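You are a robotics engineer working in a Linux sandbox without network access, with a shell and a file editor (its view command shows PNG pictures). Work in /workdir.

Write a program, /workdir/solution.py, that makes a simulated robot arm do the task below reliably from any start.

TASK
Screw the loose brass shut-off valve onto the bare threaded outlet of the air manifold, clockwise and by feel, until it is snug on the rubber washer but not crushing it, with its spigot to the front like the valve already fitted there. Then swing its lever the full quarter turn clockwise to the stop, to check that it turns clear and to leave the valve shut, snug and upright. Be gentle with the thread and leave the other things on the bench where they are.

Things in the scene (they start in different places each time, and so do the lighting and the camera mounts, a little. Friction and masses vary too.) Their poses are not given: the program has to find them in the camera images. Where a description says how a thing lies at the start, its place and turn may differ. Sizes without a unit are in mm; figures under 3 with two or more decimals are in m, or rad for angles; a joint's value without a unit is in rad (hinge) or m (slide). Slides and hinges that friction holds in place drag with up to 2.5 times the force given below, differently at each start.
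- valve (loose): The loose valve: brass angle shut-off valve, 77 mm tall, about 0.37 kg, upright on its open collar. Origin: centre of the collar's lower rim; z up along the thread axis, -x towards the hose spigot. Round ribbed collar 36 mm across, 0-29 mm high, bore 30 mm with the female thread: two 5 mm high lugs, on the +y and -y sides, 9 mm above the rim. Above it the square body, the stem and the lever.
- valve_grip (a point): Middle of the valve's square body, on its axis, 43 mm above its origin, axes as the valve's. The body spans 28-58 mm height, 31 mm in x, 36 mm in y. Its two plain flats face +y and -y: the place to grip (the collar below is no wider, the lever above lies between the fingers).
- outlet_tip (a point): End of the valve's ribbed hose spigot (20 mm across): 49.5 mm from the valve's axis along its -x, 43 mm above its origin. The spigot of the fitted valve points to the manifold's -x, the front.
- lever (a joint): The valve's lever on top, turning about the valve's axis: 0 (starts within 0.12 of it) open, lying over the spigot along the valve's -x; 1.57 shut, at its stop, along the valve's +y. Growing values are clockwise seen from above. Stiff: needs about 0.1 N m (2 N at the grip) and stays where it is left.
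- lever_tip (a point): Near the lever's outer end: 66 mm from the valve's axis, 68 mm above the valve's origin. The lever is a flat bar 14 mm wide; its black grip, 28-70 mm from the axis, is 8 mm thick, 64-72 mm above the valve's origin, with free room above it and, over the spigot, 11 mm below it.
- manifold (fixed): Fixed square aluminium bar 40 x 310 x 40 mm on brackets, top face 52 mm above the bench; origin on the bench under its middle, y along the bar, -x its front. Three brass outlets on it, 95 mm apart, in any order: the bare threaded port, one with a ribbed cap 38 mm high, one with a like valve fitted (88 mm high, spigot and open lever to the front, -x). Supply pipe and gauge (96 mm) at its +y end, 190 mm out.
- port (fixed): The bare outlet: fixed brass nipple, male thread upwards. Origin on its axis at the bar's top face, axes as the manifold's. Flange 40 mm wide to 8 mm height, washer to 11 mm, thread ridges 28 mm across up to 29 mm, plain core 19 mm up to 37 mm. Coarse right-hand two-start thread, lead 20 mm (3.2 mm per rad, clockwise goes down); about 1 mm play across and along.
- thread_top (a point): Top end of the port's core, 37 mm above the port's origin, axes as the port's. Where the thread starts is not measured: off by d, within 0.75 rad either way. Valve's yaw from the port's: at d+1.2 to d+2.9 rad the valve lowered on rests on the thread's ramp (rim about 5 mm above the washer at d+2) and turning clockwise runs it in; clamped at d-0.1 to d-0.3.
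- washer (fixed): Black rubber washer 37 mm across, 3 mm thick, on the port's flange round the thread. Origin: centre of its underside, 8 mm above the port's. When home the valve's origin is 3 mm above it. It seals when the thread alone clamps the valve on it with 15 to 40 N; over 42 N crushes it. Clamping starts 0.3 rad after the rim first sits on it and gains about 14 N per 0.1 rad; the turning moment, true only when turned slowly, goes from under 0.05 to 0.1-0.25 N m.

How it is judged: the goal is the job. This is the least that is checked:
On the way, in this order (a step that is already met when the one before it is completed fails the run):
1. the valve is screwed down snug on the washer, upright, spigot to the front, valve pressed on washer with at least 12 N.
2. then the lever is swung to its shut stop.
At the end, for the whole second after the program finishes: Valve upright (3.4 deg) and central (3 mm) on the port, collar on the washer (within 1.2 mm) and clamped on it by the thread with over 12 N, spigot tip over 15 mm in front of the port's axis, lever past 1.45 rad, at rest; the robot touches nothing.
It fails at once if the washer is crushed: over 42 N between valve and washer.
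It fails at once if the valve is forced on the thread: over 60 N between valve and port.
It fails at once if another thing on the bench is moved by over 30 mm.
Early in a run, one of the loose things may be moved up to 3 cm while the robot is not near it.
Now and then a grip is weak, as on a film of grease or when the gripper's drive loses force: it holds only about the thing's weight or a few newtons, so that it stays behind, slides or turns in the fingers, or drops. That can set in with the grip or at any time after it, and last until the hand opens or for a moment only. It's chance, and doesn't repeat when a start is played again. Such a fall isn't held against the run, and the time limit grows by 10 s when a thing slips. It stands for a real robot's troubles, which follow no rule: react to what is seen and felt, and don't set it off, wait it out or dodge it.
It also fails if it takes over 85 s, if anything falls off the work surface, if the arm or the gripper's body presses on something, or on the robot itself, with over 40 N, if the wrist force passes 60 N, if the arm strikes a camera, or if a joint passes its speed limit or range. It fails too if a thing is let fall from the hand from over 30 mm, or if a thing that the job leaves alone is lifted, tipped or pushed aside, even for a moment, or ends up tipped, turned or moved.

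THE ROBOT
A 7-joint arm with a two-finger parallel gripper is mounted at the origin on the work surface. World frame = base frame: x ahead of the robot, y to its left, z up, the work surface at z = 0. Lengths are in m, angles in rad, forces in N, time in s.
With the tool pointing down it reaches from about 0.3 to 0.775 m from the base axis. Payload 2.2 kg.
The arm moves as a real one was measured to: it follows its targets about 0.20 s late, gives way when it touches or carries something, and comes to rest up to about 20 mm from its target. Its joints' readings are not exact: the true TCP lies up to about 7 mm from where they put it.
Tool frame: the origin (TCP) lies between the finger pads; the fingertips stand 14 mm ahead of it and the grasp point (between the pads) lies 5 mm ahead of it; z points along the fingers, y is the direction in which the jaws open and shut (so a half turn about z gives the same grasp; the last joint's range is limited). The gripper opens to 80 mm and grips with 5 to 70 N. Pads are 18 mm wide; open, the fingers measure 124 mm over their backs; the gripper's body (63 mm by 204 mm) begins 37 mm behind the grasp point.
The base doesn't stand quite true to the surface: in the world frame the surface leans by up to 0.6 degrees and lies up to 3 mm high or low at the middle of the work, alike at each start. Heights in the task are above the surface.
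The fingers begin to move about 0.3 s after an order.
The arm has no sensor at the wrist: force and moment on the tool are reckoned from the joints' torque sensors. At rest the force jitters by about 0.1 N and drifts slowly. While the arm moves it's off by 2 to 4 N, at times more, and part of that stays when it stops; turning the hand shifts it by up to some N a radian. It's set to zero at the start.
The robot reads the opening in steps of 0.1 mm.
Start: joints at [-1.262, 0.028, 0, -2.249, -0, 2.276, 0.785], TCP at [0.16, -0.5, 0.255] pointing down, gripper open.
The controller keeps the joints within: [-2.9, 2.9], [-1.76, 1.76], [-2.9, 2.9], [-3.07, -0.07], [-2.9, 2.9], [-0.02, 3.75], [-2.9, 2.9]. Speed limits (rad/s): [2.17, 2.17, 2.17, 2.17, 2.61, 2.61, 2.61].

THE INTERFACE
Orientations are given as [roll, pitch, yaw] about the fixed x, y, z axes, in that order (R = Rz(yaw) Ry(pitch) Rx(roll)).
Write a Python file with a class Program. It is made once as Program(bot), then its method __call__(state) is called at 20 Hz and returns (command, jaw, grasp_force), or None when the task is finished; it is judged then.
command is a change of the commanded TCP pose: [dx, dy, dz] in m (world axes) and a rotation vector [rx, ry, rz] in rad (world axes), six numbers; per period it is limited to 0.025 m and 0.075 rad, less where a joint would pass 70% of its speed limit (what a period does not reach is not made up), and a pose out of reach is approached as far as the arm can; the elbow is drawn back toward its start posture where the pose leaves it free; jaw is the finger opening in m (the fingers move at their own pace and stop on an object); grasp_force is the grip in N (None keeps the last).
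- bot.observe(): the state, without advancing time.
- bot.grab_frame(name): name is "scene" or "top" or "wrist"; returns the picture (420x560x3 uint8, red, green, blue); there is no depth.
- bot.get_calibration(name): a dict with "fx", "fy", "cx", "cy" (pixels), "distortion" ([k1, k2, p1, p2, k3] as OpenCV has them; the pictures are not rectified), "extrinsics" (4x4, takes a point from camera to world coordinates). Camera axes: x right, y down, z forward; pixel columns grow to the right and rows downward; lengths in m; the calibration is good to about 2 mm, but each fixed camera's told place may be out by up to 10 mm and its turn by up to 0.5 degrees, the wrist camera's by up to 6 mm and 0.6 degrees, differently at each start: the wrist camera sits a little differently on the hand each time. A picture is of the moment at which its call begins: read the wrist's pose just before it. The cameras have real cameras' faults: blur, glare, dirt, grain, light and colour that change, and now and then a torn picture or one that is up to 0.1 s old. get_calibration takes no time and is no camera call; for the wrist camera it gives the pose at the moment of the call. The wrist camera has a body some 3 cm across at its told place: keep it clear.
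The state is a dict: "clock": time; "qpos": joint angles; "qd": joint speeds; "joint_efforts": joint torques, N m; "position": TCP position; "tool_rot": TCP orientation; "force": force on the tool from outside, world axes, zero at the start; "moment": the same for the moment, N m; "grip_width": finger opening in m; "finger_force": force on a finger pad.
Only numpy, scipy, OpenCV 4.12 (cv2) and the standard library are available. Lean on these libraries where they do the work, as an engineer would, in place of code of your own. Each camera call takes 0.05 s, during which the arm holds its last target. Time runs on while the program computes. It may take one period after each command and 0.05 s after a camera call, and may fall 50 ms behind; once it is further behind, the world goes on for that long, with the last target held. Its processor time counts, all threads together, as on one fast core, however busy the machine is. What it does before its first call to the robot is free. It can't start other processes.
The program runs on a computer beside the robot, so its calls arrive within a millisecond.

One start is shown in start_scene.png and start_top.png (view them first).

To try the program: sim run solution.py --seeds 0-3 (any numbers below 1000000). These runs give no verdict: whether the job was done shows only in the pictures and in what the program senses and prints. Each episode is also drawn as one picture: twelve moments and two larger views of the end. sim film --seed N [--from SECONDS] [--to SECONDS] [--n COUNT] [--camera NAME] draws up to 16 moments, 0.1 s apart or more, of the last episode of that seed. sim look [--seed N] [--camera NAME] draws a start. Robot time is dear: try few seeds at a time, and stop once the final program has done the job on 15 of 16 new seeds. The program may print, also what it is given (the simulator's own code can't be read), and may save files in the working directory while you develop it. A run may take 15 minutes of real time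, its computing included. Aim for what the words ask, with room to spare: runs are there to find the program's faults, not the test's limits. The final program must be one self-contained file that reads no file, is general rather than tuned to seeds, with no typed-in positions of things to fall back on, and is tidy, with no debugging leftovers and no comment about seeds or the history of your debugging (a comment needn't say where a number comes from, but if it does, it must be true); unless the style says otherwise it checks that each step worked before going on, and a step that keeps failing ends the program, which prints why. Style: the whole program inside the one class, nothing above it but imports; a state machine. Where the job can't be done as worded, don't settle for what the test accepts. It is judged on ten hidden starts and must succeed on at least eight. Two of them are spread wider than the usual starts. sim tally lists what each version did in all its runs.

View /workdir/start_scene.png

View /workdir/start_top.png

```bash
cd /workdir; ls -la; sim --help; sim run --help; sim look --help; sim film --help; nproc; python3 -V
```

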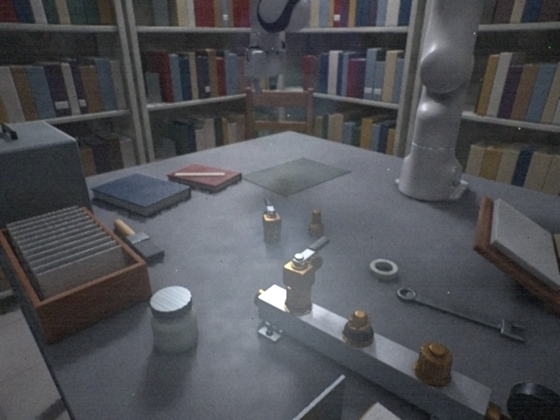

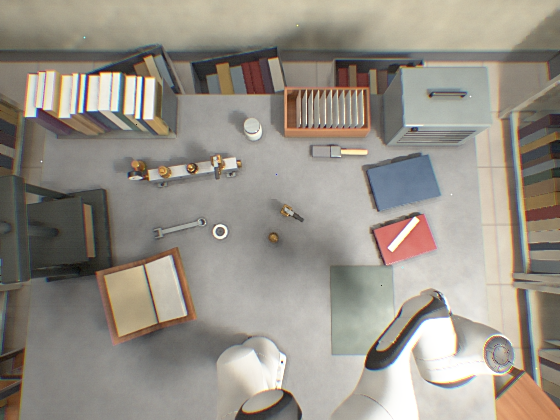

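```text
total 652
drwxr-xr-x  3 agent agent   4096 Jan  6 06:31 .
drwxr-xr-x 23 root  root    4096 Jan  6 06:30 ..
drwxr-xr-x  2 agent agent   4096 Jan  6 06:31 pics
-rw-r--r--  1 agent agent 316826 Jan  1  1970 start_scene.png
-rw-r--r--  1 agent agent 333680 Jan  1  1970 start_top.png
usage: sim [-h] {run,look,film,tally} ...

positional arguments:
  {run,look,film,tally}

options:
  -h, --help            show this help message and exit
usage: sim run [-h] [--seeds SEEDS] [--film] program

positional arguments:
  program

options:
  -h, --help     show this help message and exit
  --seeds SEEDS
  --film
usage: sim look [-h] [--seed SEED] [--camera CAMERA]

options:
  -h, --help       show this help message and exit
  --seed SEED
  --camera CAMERA
usage: sim film [-h] [--seed SEED] [--from START] [--to STOP] [--n N]
                [--camera CAMERA]

options:
  -h, --help       show this help message and exit
  --seed SEED
  --from START
  --to STOP
  --n N
  --camera CAMERA
4
Python 3.13.15
```

```bash
cd /workdir; for s in 0 1 2 3; do for c in top scene wrist; do sim look --seed $s --camera $c; done; done; ls pics; sim tally; python3 -c "import cv2,scipy,numpy;print(cv2.__version__,scipy.__version__,numpy.__version__)"; pip list 2>/dev/null
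```

```text
picture: /workdir/pics/look_1.png
picture: /workdir/pics/look_2.png
picture: /workdir/pics/look_3.png
picture: /workdir/pics/look_4.png
picture: /workdir/pics/look_5.png
picture: /workdir/pics/look_6.png
picture: /workdir/pics/look_7.png
picture: /workdir/pics/look_8.png
picture: /workdir/pics/look_9.png
picture: /workdir/pics/look_10.png
picture: /workdir/pics/look_11.png
picture: /workdir/pics/look_12.png
look_1.png
look_10.png
look_11.png
look_12.png
look_2.png
look_3.png
look_4.png
look_5.png
look_6.png
look_7.png
look_8.png
look_9.png
no runs yet
4.12.0 1.16.1 2.3.5
```

```bash
cd /workdir; cat > mont.py <<'E'
import sys,cv2,numpy as np
out,cols,sc=sys.argv[1],int(sys.argv[2]),float(sys.argv[3])
im=[cv2.imread(f) for f in sys.argv[4:]]
im=[cv2.resize(i,None,fx=sc,fy=sc,interpolation=cv2.INTER_CUBIC) for i in im]
while len(im)%cols: im.append(np.zeros_like(im[0]))
cv2.imwrite(out,np.vstack([np.hstack(im[i:i+cols]) for i in range(0,len(im),cols)]))
E
python3 mont.py m.png 3 1 pics/look_{1..12}.png
```

View /workdir/m.png

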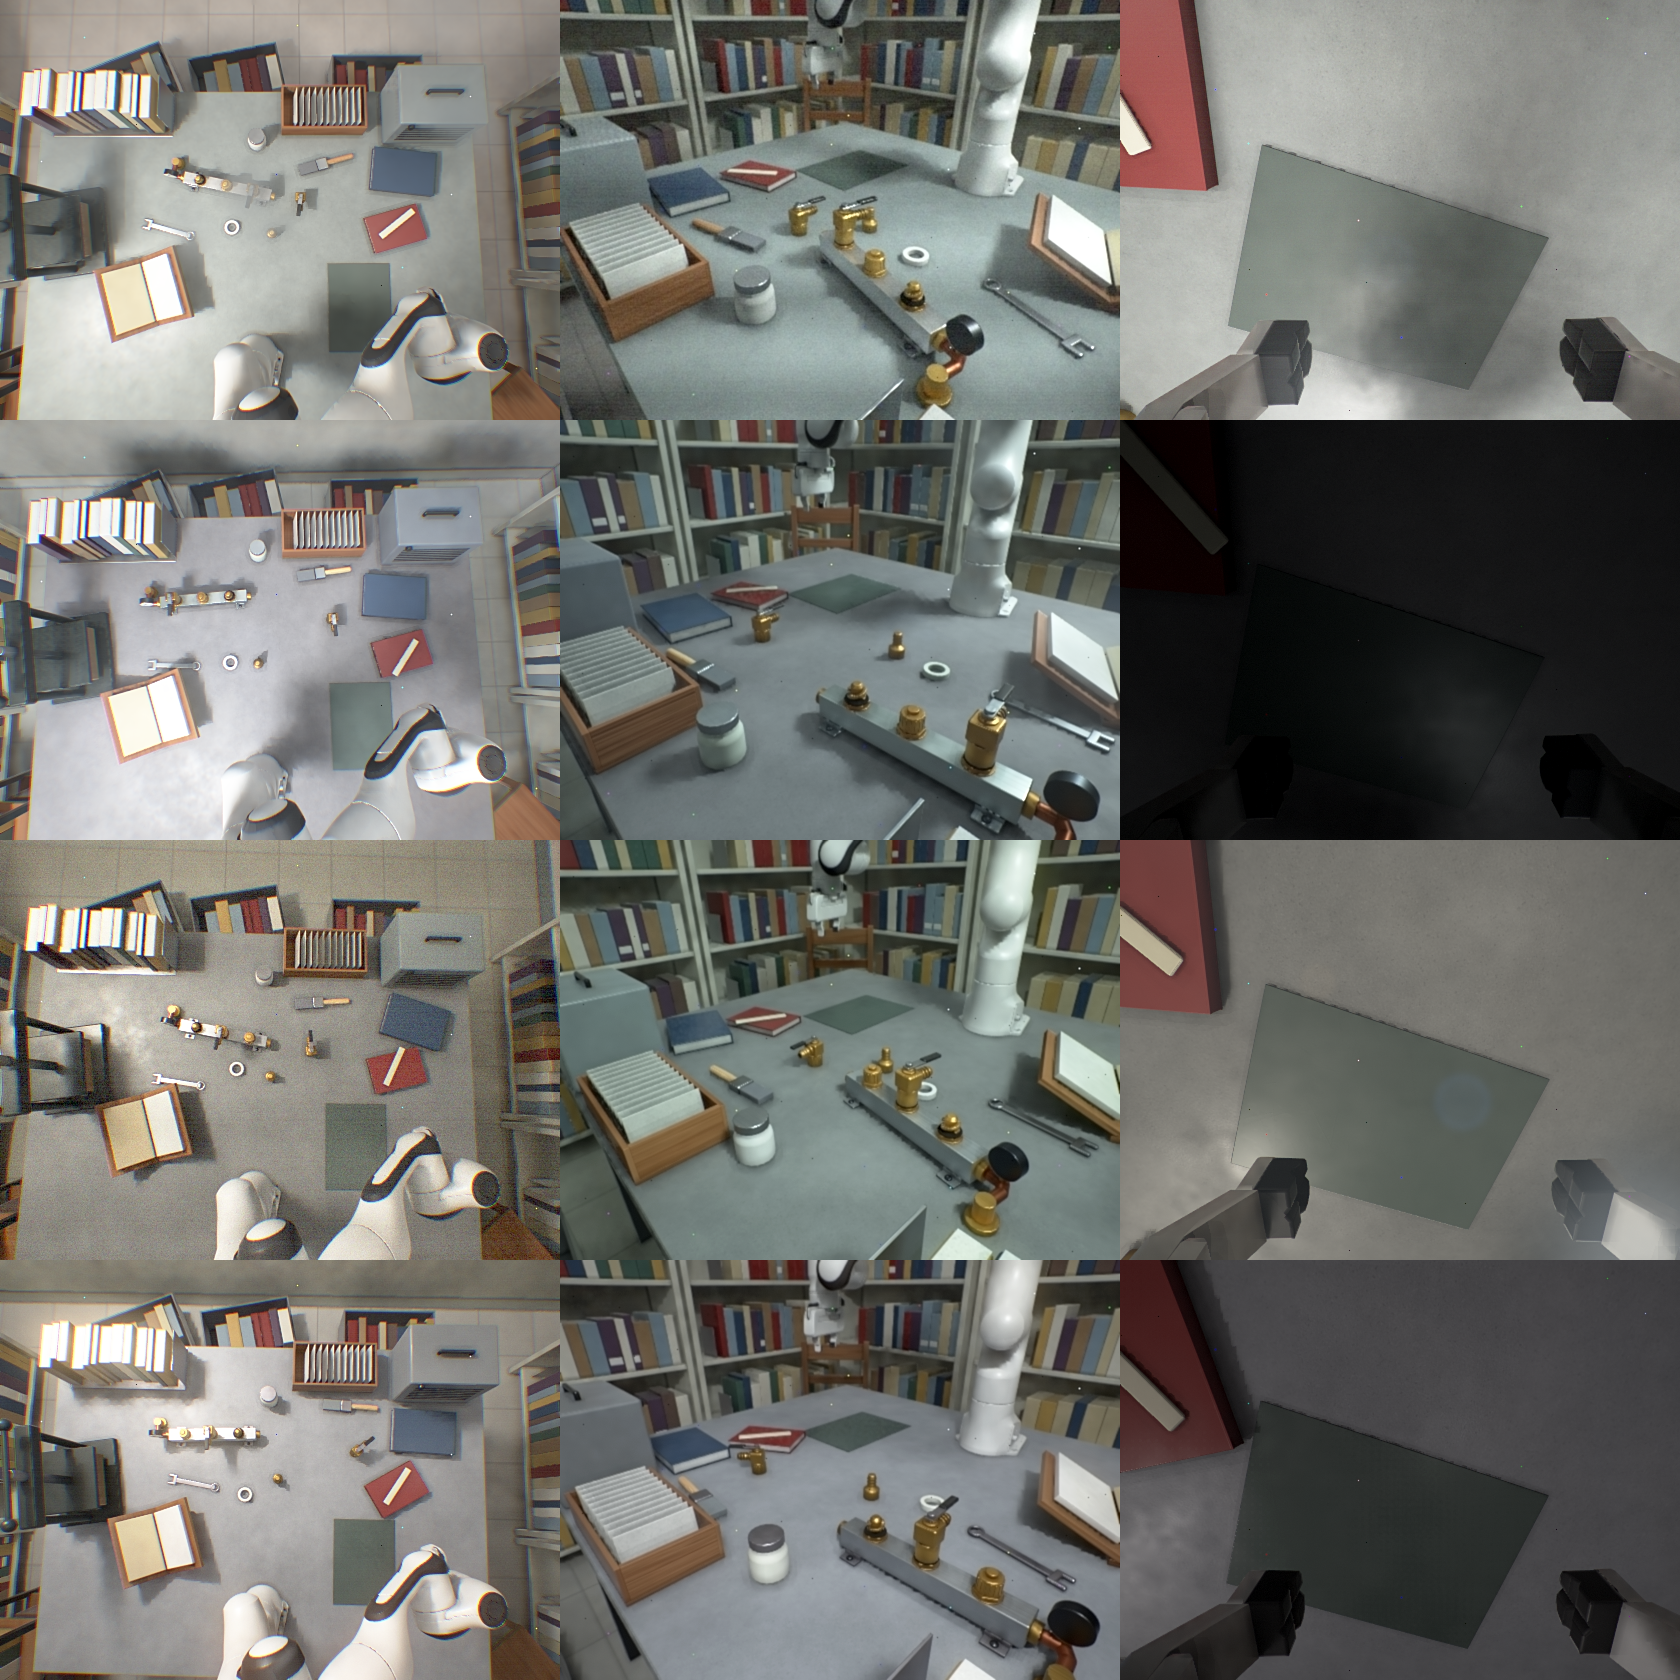

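```bash
cd /workdir; mkdir -p data; cat > probe0.py <<'E'
import numpy as np, cv2, pickle, os, time
from scipy.spatial.transform import Rotation as Ro
class Program:
    def __init__(s,bot):
        s.bot=bot; s.g=s.run(); s.log=[]; s.shots=[]
    def __call__(s,st):
        s.st=st
        try: return next(s.g)
        except StopIteration:
            n=len(os.listdir('data')); pickle.dump((s.shots,s.log),open(f'data/p0_{n}.pkl','wb')); return None
    def shot(s,n):
        st=s.bot.observe(); c=s.bot.get_calibration(n); s.shots.append((n,st,c,s.bot.grab_frame(n)))
    def go(s,p,yaw,T,hold):
        R=Ro.from_euler('xyz',[np.pi,0,yaw]); p0=s.p.copy(); R0=s.R; rv=(R*R0.inv()).as_rotvec()
        N=int(T*20)
        for i in range(N+int(hold*20)):
            u=min(1,(i+1)/N); u=u*u*(3-2*u)
            pn=p0+(np.array(p)-p0)*u; Rn=Ro.from_rotvec(rv*u)*R0
            c=np.r_[pn-s.p,(Rn*s.R.inv()).as_rotvec()]; s.p,s.R=pn,Rn
            s.log.append((s.st,s.p.copy(),s.R.as_matrix()))
            yield c,0.08,None
    def run(s):
        np.set_printoptions(precision=4,suppress=True)
        print(s.st)
        for n in ('top','scene','wrist'): print(n,s.bot.get_calibration(n)); s.shot(n)
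        s.p=np.array(s.st['position']); s.R=Ro.from_euler('xyz',s.st['tool_rot'])
        yield from s.go([0.45,-0.15,0.25],0,2.5,1); s.shot('wrist')
        yield from s.go([0.5,0.15,0.25],0,2,1); s.shot('wrist')
        yield from s.go([0.5,0.15,0.25],1.5,2,1); s.shot('wrist')
        yield from s.go([0.5,0.15,0.25],-1.5,4,1); s.shot('wrist'); s.shot('scene'); s.shot('top')
E
sim run probe0.py --seeds 1
```

```text
seed 1: ran (16.25 s)
  peaks (forces smoothed over 0.04 s; joint_speed as a share of its limit): {'wrist_N': 0.61, 'joint_speed': 0.43}
  printed:
    {'clock': 0.0, 'qpos': array([-1.2621,  0.0298,  0.0001, -2.254 ,  0.    ,  2.276 ,  0.7854]), 'qd': array([-0.0014,  0.0001,  0.0019,  0.0006,  0.0006,  0.0011,  0.001 ]), 'joint_efforts': array([ -0.1654, -29.9304,  -0.0754,  21.8904,   0.5035,   2.5756,
             0.0338]), 'position': array([ 0.1589, -0.498 ,  0.2514]), 'tool_rot': array([-3.1416,  0.0077, -1.262 ]), 'force': array([0., 0., 0.]), 'moment': array([ 0.0031, -0.007 ,  0.0021]), 'finger_force': 0.0, 'grip_width': 0.080512}
    top {'fx': 338.8, 'fy': 338.8, 'cx': 283.0, 'cy': 208.79999999999998, 'distortion': array([0., 0., 0., 0., 0.]), 'extrinsics': array([[-0.0202, -0.9914,  0.1295,  0.3388],
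           [-0.9998,  0.0209,  0.0042, -0.082 ],
           [-0.0068, -0.1294, -0.9916,  1.2348],
           [ 0.    ,  0.    ,  0.    ,  1.    ]])}
    scene {'fx': 372.89000000000004, 'fy': 372.89000000000004, 'cx': 279.5, 'cy': 209.5, 'distortion': array([-0.05,  0.06,  0.  ,  0.  ,  0.  ]), 'extrinsics': array([[-0.6955,  0.3104, -0.648 ,  0.9778],
           [ 0.7185,  0.3078, -0.6237,  0.3969],
           [ 0.0059, -0.8994, -0.4371,  0.398 ],
           [ 0.    ,  0.    ,  0.    ,  1.    ]])}
    wrist {'fx': 343.595, 'fy': 343.1575, 'cx': 286.42125000000004, 'cy': 212.9825, 'distortion': array([-0.0549,  0.0611, -0.    ,  0.001 , -0.0206]), 'extrinsics': array([[-0.953 , -0.2857, -0.1005,  0.1859],
           [-0.3029,  0.8995,  0.3148, -0.5615],
           [ 0.0005,  0.3305, -0.9438,  0.3287],
           [ 0.    ,  0.    ,  0.    ,  1.    ]])}
seed 1 drawn, picture: /workdir/pics/film_1_1.png
1 run
```

```bash
cd /workdir; cat > v0.py <<'E'
import pickle,numpy as np,cv2
from scipy.spatial.transform import Rotation as Ro
np.set_printoptions(precision=4,suppress=True,linewidth=200)
sh,log=pickle.load(open('data/p0_0.pkl','rb'))
ims=[]
for n,st,c,im in sh:
    if n=='wrist':
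        T=np.eye(4);T[:3,:3]=Ro.from_euler('xyz',st['tool_rot']).as_matrix();T[:3,3]=st['position']
        print(np.linalg.inv(T)@c['extrinsics']); print(st['qpos'])
    ims.append(im[...,::-1])
cv2.imwrite('m.png',np.vstack([np.hstack(ims[i:i+3]) for i in (0,3,6)]))
for st,p,R in log[::5]:
    Ra=Ro.from_euler('xyz',st['tool_rot'])
    print('%.2f'%st['clock'],p,(st['position']-p)*1000,(Ra*Ro.from_matrix(R).inv()).as_rotvec(),st['force'],st['moment'])
E
python3 v0.py
```

View /workdir/m.png

```text
[[-0.0011 -0.9463 -0.3232  0.0682]
 [ 1.     -0.0012  0.0001 -0.0064]
 [-0.0005 -0.3232  0.9463 -0.0778]
 [ 0.      0.      0.      1.    ]]
[-1.2621  0.0298  0.0001 -2.254   0.      2.276   0.7854]
[[-0.0011 -0.9463 -0.3232  0.0682]
 [ 1.     -0.0012  0.0001 -0.0064]
 [-0.0004 -0.3232  0.9463 -0.0778]
 [ 0.      0.      0.      1.    ]]
[-0.5554 -0.126   0.2298 -2.4426  0.0486  2.3113  0.4405]
[[-0.0011 -0.9463 -0.3232  0.0682]
 [ 1.     -0.0012  0.0001 -0.0064]
 [-0.0005 -0.3232  0.9463 -0.0778]
 [ 0.      0.      0.      1.    ]]
[ 0.0217  0.0087  0.2632 -2.2951  0.0081  2.3113  1.0579]
[[-0.0011 -0.9463 -0.3232  0.0681]
 [ 1.     -0.0012  0.0001 -0.0064]
 [-0.0005 -0.3232  0.9463 -0.0778]
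 [ 0.      0.      0.      1.    ]]
[ 0.1775  0.0107  0.1081 -2.2927  0.005   2.3113 -0.4182]
[[-0.001  -0.9463 -0.3232  0.0682]
 [ 1.     -0.0011  0.0001 -0.0064]
 [-0.0004 -0.3232  0.9463 -0.0779]
 [ 0.      0.      0.      1.    ]]
[ 0.2641  0.0126  0.0217 -2.2896  0.005   2.3056  2.5584]
0.00 [ 0.1592 -0.4976  0.2514] [-0.3447 -0.412   0.0016] [ 0.      0.     -0.0015] [0. 0. 0.] [ 0.0031 -0.007   0.0021]
0.40 [ 0.1704 -0.4842  0.2513] [-11.0733 -13.3979  -0.2309] [ 0.0008  0.0005 -0.049 ] [-0.1368  0.3353  0.0699] [-0.0059  0.0194  0.0107]
0.65 [ 0.1949 -0.4549  0.2512] [-22.7641 -32.5265  -4.5839] [ 0.0117  0.0049 -0.1129] [ 0.6987  2.0162 -0.1274] [-0.0049 -0.006   0.0981]
0.90 [ 0.2292 -0.4139  0.251 ] [-28.9253 -45.1821  -5.9612] [ 0.0209  0.0125 -0.1538] [1.1172 1.9883 1.0848] [-0.0896 -0.0685  0.1386]
1.15 [ 0.2698 -0.3654  0.2508] [-33.4339 -52.0265  -4.5568] [ 0.0176  0.0213 -0.1772] [ 0.9711  1.4399 -2.3423] [0.1815 0.0041 0.1428]
1.40 [ 0.3132 -0.3136  0.2506] [-35.4998 -53.4843  -3.8762] [ 0.0133  0.025  -0.1879] [ 2.059   0.285  -0.6847] [ 0.0354 -0.0659  0.1507]
1.65 [ 0.3558 -0.2626  0.2504] [-35.4761 -50.6665  -3.1768] [ 0.009   0.025  -0.1856] [ 1.7392  2.1128 -0.7736] [ 0.1081 -0.062   0.201 ]
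1.90 [ 0.3943 -0.2166  0.2503] [-33.3973 -44.5193  -2.5228] [ 0.0034  0.0236 -0.1692] [ 3.7522  1.858  -0.5011] [ 0.1029 -0.0983  0.2771]
2.15 [ 0.4251 -0.1798  0.2501] [-32.2595 -33.7013  -2.3213] [-0.0055  0.0202 -0.1387] [ 2.0671  5.2252 -1.2275] [ 0.2318 -0.0234  0.4201]
2.40 [ 0.4447 -0.1563  0.25  ] [-27.0132 -19.9552   0.4455] [-0.0103  0.0129 -0.0955] [ 2.6558  5.3153 -0.5178] [ 0.2398 -0.0488  0.4639]
2.65 [ 0.45 -0.15  0.25] [-14.1785  -4.2616   0.4574] [-0.0044  0.0085 -0.0399] [2.0121 4.449  0.5681] [ 0.1705 -0.1154  0.3601]
2.90 [ 0.45 -0.15  0.25] [-7.6184  2.3943 -0.8306] [ 0.0011  0.0084 -0.0168] [ 0.4313  5.246  -0.1911] [ 0.18   -0.0109  0.4196]
3.15 [ 0.45 -0.15  0.25] [-7.4906  1.194  -0.957 ] [ 0.0047  0.0074 -0.0166] [1.0898 5.9266 0.299 ] [ 0.1737 -0.0371  0.5071]
3.40 [ 0.45 -0.15  0.25] [-7.3249  1.545  -0.7745] [ 0.0073  0.0061 -0.0162] [0.3144 5.3583 0.7511] [ 0.1369 -0.0739  0.4276]
3.65 [ 0.4501 -0.1494  0.25  ] [-7.312   1.2784 -0.6981] [ 0.0094  0.0053 -0.0155] [ 1.7943  6.2364 -0.2867] [ 0.1837 -0.0264  0.541 ]
3.95 [ 0.453  -0.1318  0.25  ] [ -9.8382 -15.1198  -0.7421] [ 0.0106  0.005  -0.0119] [1.728  5.421  0.5438] [ 0.105  -0.0839  0.511 ]
4.20 [ 0.4593 -0.0944  0.25  ] [-11.1444 -36.7328  -0.7063] [0.0106 0.0052 0.0061] [ 1.0952  2.3138 -0.4164] [0.0443 0.0083 0.2425]
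4.45 [ 0.4676 -0.0444  0.25  ] [-10.4203 -50.2562  -0.9185] [0.0085 0.0068 0.0115] [ 1.8469  2.5416 -0.5799] [0.0724 0.0022 0.2738]
4.70 [0.4769 0.0112 0.25  ] [-12.1137 -54.5642  -1.4761] [0.0031 0.0094 0.0151] [ 1.6082  4.333  -0.8463] [ 0.1476 -0.0081  0.3926]
4.95 [0.4859 0.0655 0.25  ] [-16.5521 -53.3114  -0.6515] [-0.0019  0.0071  0.0154] [ 2.294   3.5583 -1.5237] [0.1658 0.0632 0.3368]
5.20 [0.4935 0.1113 0.25  ] [-17.0107 -45.6128   0.6953] [0.003  0.0011 0.0124] [2.9562 6.0484 0.274 ] [ 0.2071 -0.0989  0.5184]
5.45 [0.4986 0.1416 0.25  ] [-14.448  -32.2887   0.3124] [ 0.0051 -0.0029  0.0112] [0.9519 3.8265 0.3007] [ 0.1449 -0.0431  0.2977]
5.70 [0.5  0.15 0.25] [ -9.7356 -11.7178  -0.8219] [ 0.0076 -0.0055  0.0108] [1.0708 3.9562 0.6731] [ 0.1421 -0.0887  0.3014]
5.95 [0.5  0.15 0.25] [-6.7994 -2.843  -1.9532] [ 0.0101 -0.0052  0.0101] [-0.0111  5.9254 -0.1361] [0.1936 0.0026 0.4597]
6.20 [0.5  0.15 0.25] [-5.6199 -4.4909 -2.1221] [ 0.0105 -0.0051  0.0063] [-0.2849  5.3341 -0.4134] [0.1637 0.0447 0.425 ]
6.45 [0.5  0.15 0.25] [-5.6277 -4.2815 -2.0909] [ 0.0103 -0.0052  0.0067] [-0.6788  5.6601 -0.1866] [0.172  0.0392 0.4407]
6.70 [0.5  0.15 0.25] [-5.6402 -4.2337 -2.1138] [ 0.0101 -0.0052  0.0042] [ 0.1304  5.5799 -0.1966] [0.1704 0.0198 0.4533]
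7.00 [0.5  0.15 0.25] [-5.7107 -3.9677 -2.128 ] [ 0.0094 -0.0051 -0.0826] [2.2874 5.516  0.4966] [ 0.1583 -0.0996  0.4879]
7.25 [0.5  0.15 0.25] [-6.0433 -2.7724 -2.1206] [ 0.0081 -0.0052 -0.1895] [-0.1122  5.0774 -0.6144] [0.1722 0.0609 0.3956]
7.50 [0.5  0.15 0.25] [-5.9023 -3.2433 -2.1265] [ 0.0082 -0.005  -0.2561] [0.8452 6.5028 0.567 ] [ 0.1971 -0.0348  0.538 ]
7.75 [0.5  0.15 0.25] [-5.7505 -3.6565 -2.1117] [ 0.0082 -0.0049 -0.2871] [1.9922 5.1332 1.431 ] [ 0.1815 -0.1454  0.3779]
8.00 [0.5  0.15 0.25] [-5.5893 -3.8804 -2.0454] [ 0.0081 -0.0052 -0.2831] [ 0.7226  6.5448 -0.1024] [0.1555 0.0134 0.4326]
8.25 [0.5  0.15 0.25] [-5.3597 -4.0602 -2.085 ] [ 0.008  -0.0053 -0.2445] [-2.9273  8.1443  0.3324] [0.2246 0.0782 0.6588]
8.50 [0.5  0.15 0.25] [-5.1203 -4.1719 -2.1755] [ 0.0078 -0.0055 -0.1715] [-1.6643  6.7653  0.9056] [0.2299 0.0354 0.4381]
8.75 [0.5  0.15 0.25] [-4.9297 -4.2127 -2.2157] [ 0.0074 -0.006  -0.0667] [-1.9988  7.9685  0.0571] [0.1788 0.0738 0.435 ]
9.00 [0.5  0.15 0.25] [-4.8752 -4.1809 -2.2499] [ 0.0072 -0.0061 -0.0207] [-3.1272  7.347  -0.2229] [0.1502 0.1127 0.4726]
9.25 [0.5  0.15 0.25] [-4.9    -4.0469 -2.2408] [ 0.0071 -0.0062 -0.015 ] [-2.1936  6.2122  0.5159] [0.1804 0.066  0.3566]
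9.50 [0.5  0.15 0.25] [-4.8893 -4.0599 -2.2505] [ 0.007  -0.0062 -0.0143] [-2.2974  6.331   0.4506] [0.1764 0.0617 0.3585]
9.75 [0.5  0.15 0.25] [-4.8981 -4.0461 -2.2516] [ 0.0069 -0.0062 -0.0127] [-2.4233  6.5977  0.8714] [0.2061 0.0634 0.3772]
10.05 [0.5  0.15 0.25] [-4.8212 -4.2841 -2.2575] [ 0.0067 -0.0064  0.0336] [-2.1037  6.5516  0.8605] [0.2185 0.0578 0.3567]
10.30 [0.5  0.15 0.25] [-4.3476 -5.8976 -2.2499] [ 0.0063 -0.0067  0.1094] [-1.2894  6.9691 -1.0743] [0.0672 0.0961 0.3347]
10.55 [0.5  0.15 0.25] [-4.3788 -5.8218 -2.2726] [ 0.0061 -0.0069  0.1633] [-2.2859  7.3877 -1.034 ] [0.1001 0.128  0.4714]
10.80 [0.5  0.15 0.25] [-4.4508 -5.5721 -2.2622] [ 0.0058 -0.007   0.2061] [0.101  6.4668 0.5773] [ 0.1862 -0.0086  0.3147]
11.05 [0.5  0.15 0.25] [-4.4775 -5.4851 -2.2695] [ 0.0056 -0.0071  0.2397] [0.2096 7.3996 0.1934] [0.1939 0.0149 0.446 ]
11.30 [0.5  0.15 0.25] [-4.541  -5.2977 -2.2854] [ 0.0055 -0.0072  0.2644] [ 1.4338  6.1751 -0.7734] [0.1355 0.0381 0.3954]
11.55 [0.5  0.15 0.25] [-4.62   -5.0697 -2.3072] [ 0.0054 -0.0072  0.2803] [1.117  7.3543 0.2971] [ 0.2126 -0.0264  0.5719]
11.80 [0.5  0.15 0.25] [-4.6751 -4.8101 -2.2685] [ 0.0053 -0.0073  0.2875] [ 0.1151  4.4761 -0.68  ] [0.1465 0.0628 0.3806]
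12.05 [0.5  0.15 0.25] [-4.7462 -4.5447 -2.2621] [ 0.0052 -0.0073  0.286 ] [1.8088 3.8067 1.2529] [ 0.096  -0.1464  0.3549]
12.30 [0.5  0.15 0.25] [-4.8298 -4.3053 -2.2812] [ 0.0053 -0.0072  0.2759] [2.7211 3.0911 2.3368] [ 0.004  -0.235   0.3292]
12.55 [0.5  0.15 0.25] [-4.8834 -4.1238 -2.2946] [ 0.0053 -0.0072  0.2573] [2.8974 1.9401 0.1817] [ 0.0751 -0.0953  0.2782]
12.80 [0.5  0.15 0.25] [-4.9567 -3.9962 -2.3624] [ 0.0053 -0.0069  0.2302] [ 1.3548  2.3443 -1.2228] [ 0.1792 -0.0152  0.1879]
13.05 [0.5  0.15 0.25] [-5.1304 -3.9499 -2.4355] [ 0.0051 -0.0055  0.1946] [1.1416 2.754  0.2304] [ 0.0831 -0.062   0.1404]
13.30 [0.5  0.15 0.25] [-5.1372 -3.9501 -2.4356] [ 0.005  -0.0041  0.1503] [0.8029 1.955  0.1617] [ 0.0553 -0.0579  0.0635]
13.55 [0.5  0.15 0.25] [-5.0866 -3.9329 -2.4122] [ 0.0049 -0.0032  0.0975] [ 1.8615  2.1134 -0.8759] [ 0.1382 -0.0947  0.1289]
13.80 [0.5  0.15 0.25] [-5.0438 -3.9533 -2.4165] [ 0.0048 -0.0025  0.0373] [ 2.057   0.7962 -2.2264] [ 0.215  -0.1235  0.1495]
14.05 [0.5  0.15 0.25] [-5.0235 -3.9802 -2.4433] [ 0.0048 -0.0022  0.0129] [ 0.1013  1.5287 -0.7699] [ 0.1106 -0.0589 -0.0259]
14.30 [0.5  0.15 0.25] [-4.983  -4.0724 -2.4214] [ 0.0048 -0.0023  0.0099] [-0.0133  1.7903 -0.7746] [ 0.1134 -0.0564 -0.0296]
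14.55 [0.5  0.15 0.25] [-4.9879 -4.056  -2.4256] [ 0.0048 -0.0022  0.0095] [-0.2465  1.8459 -0.8667] [ 0.127  -0.051  -0.0505]
```

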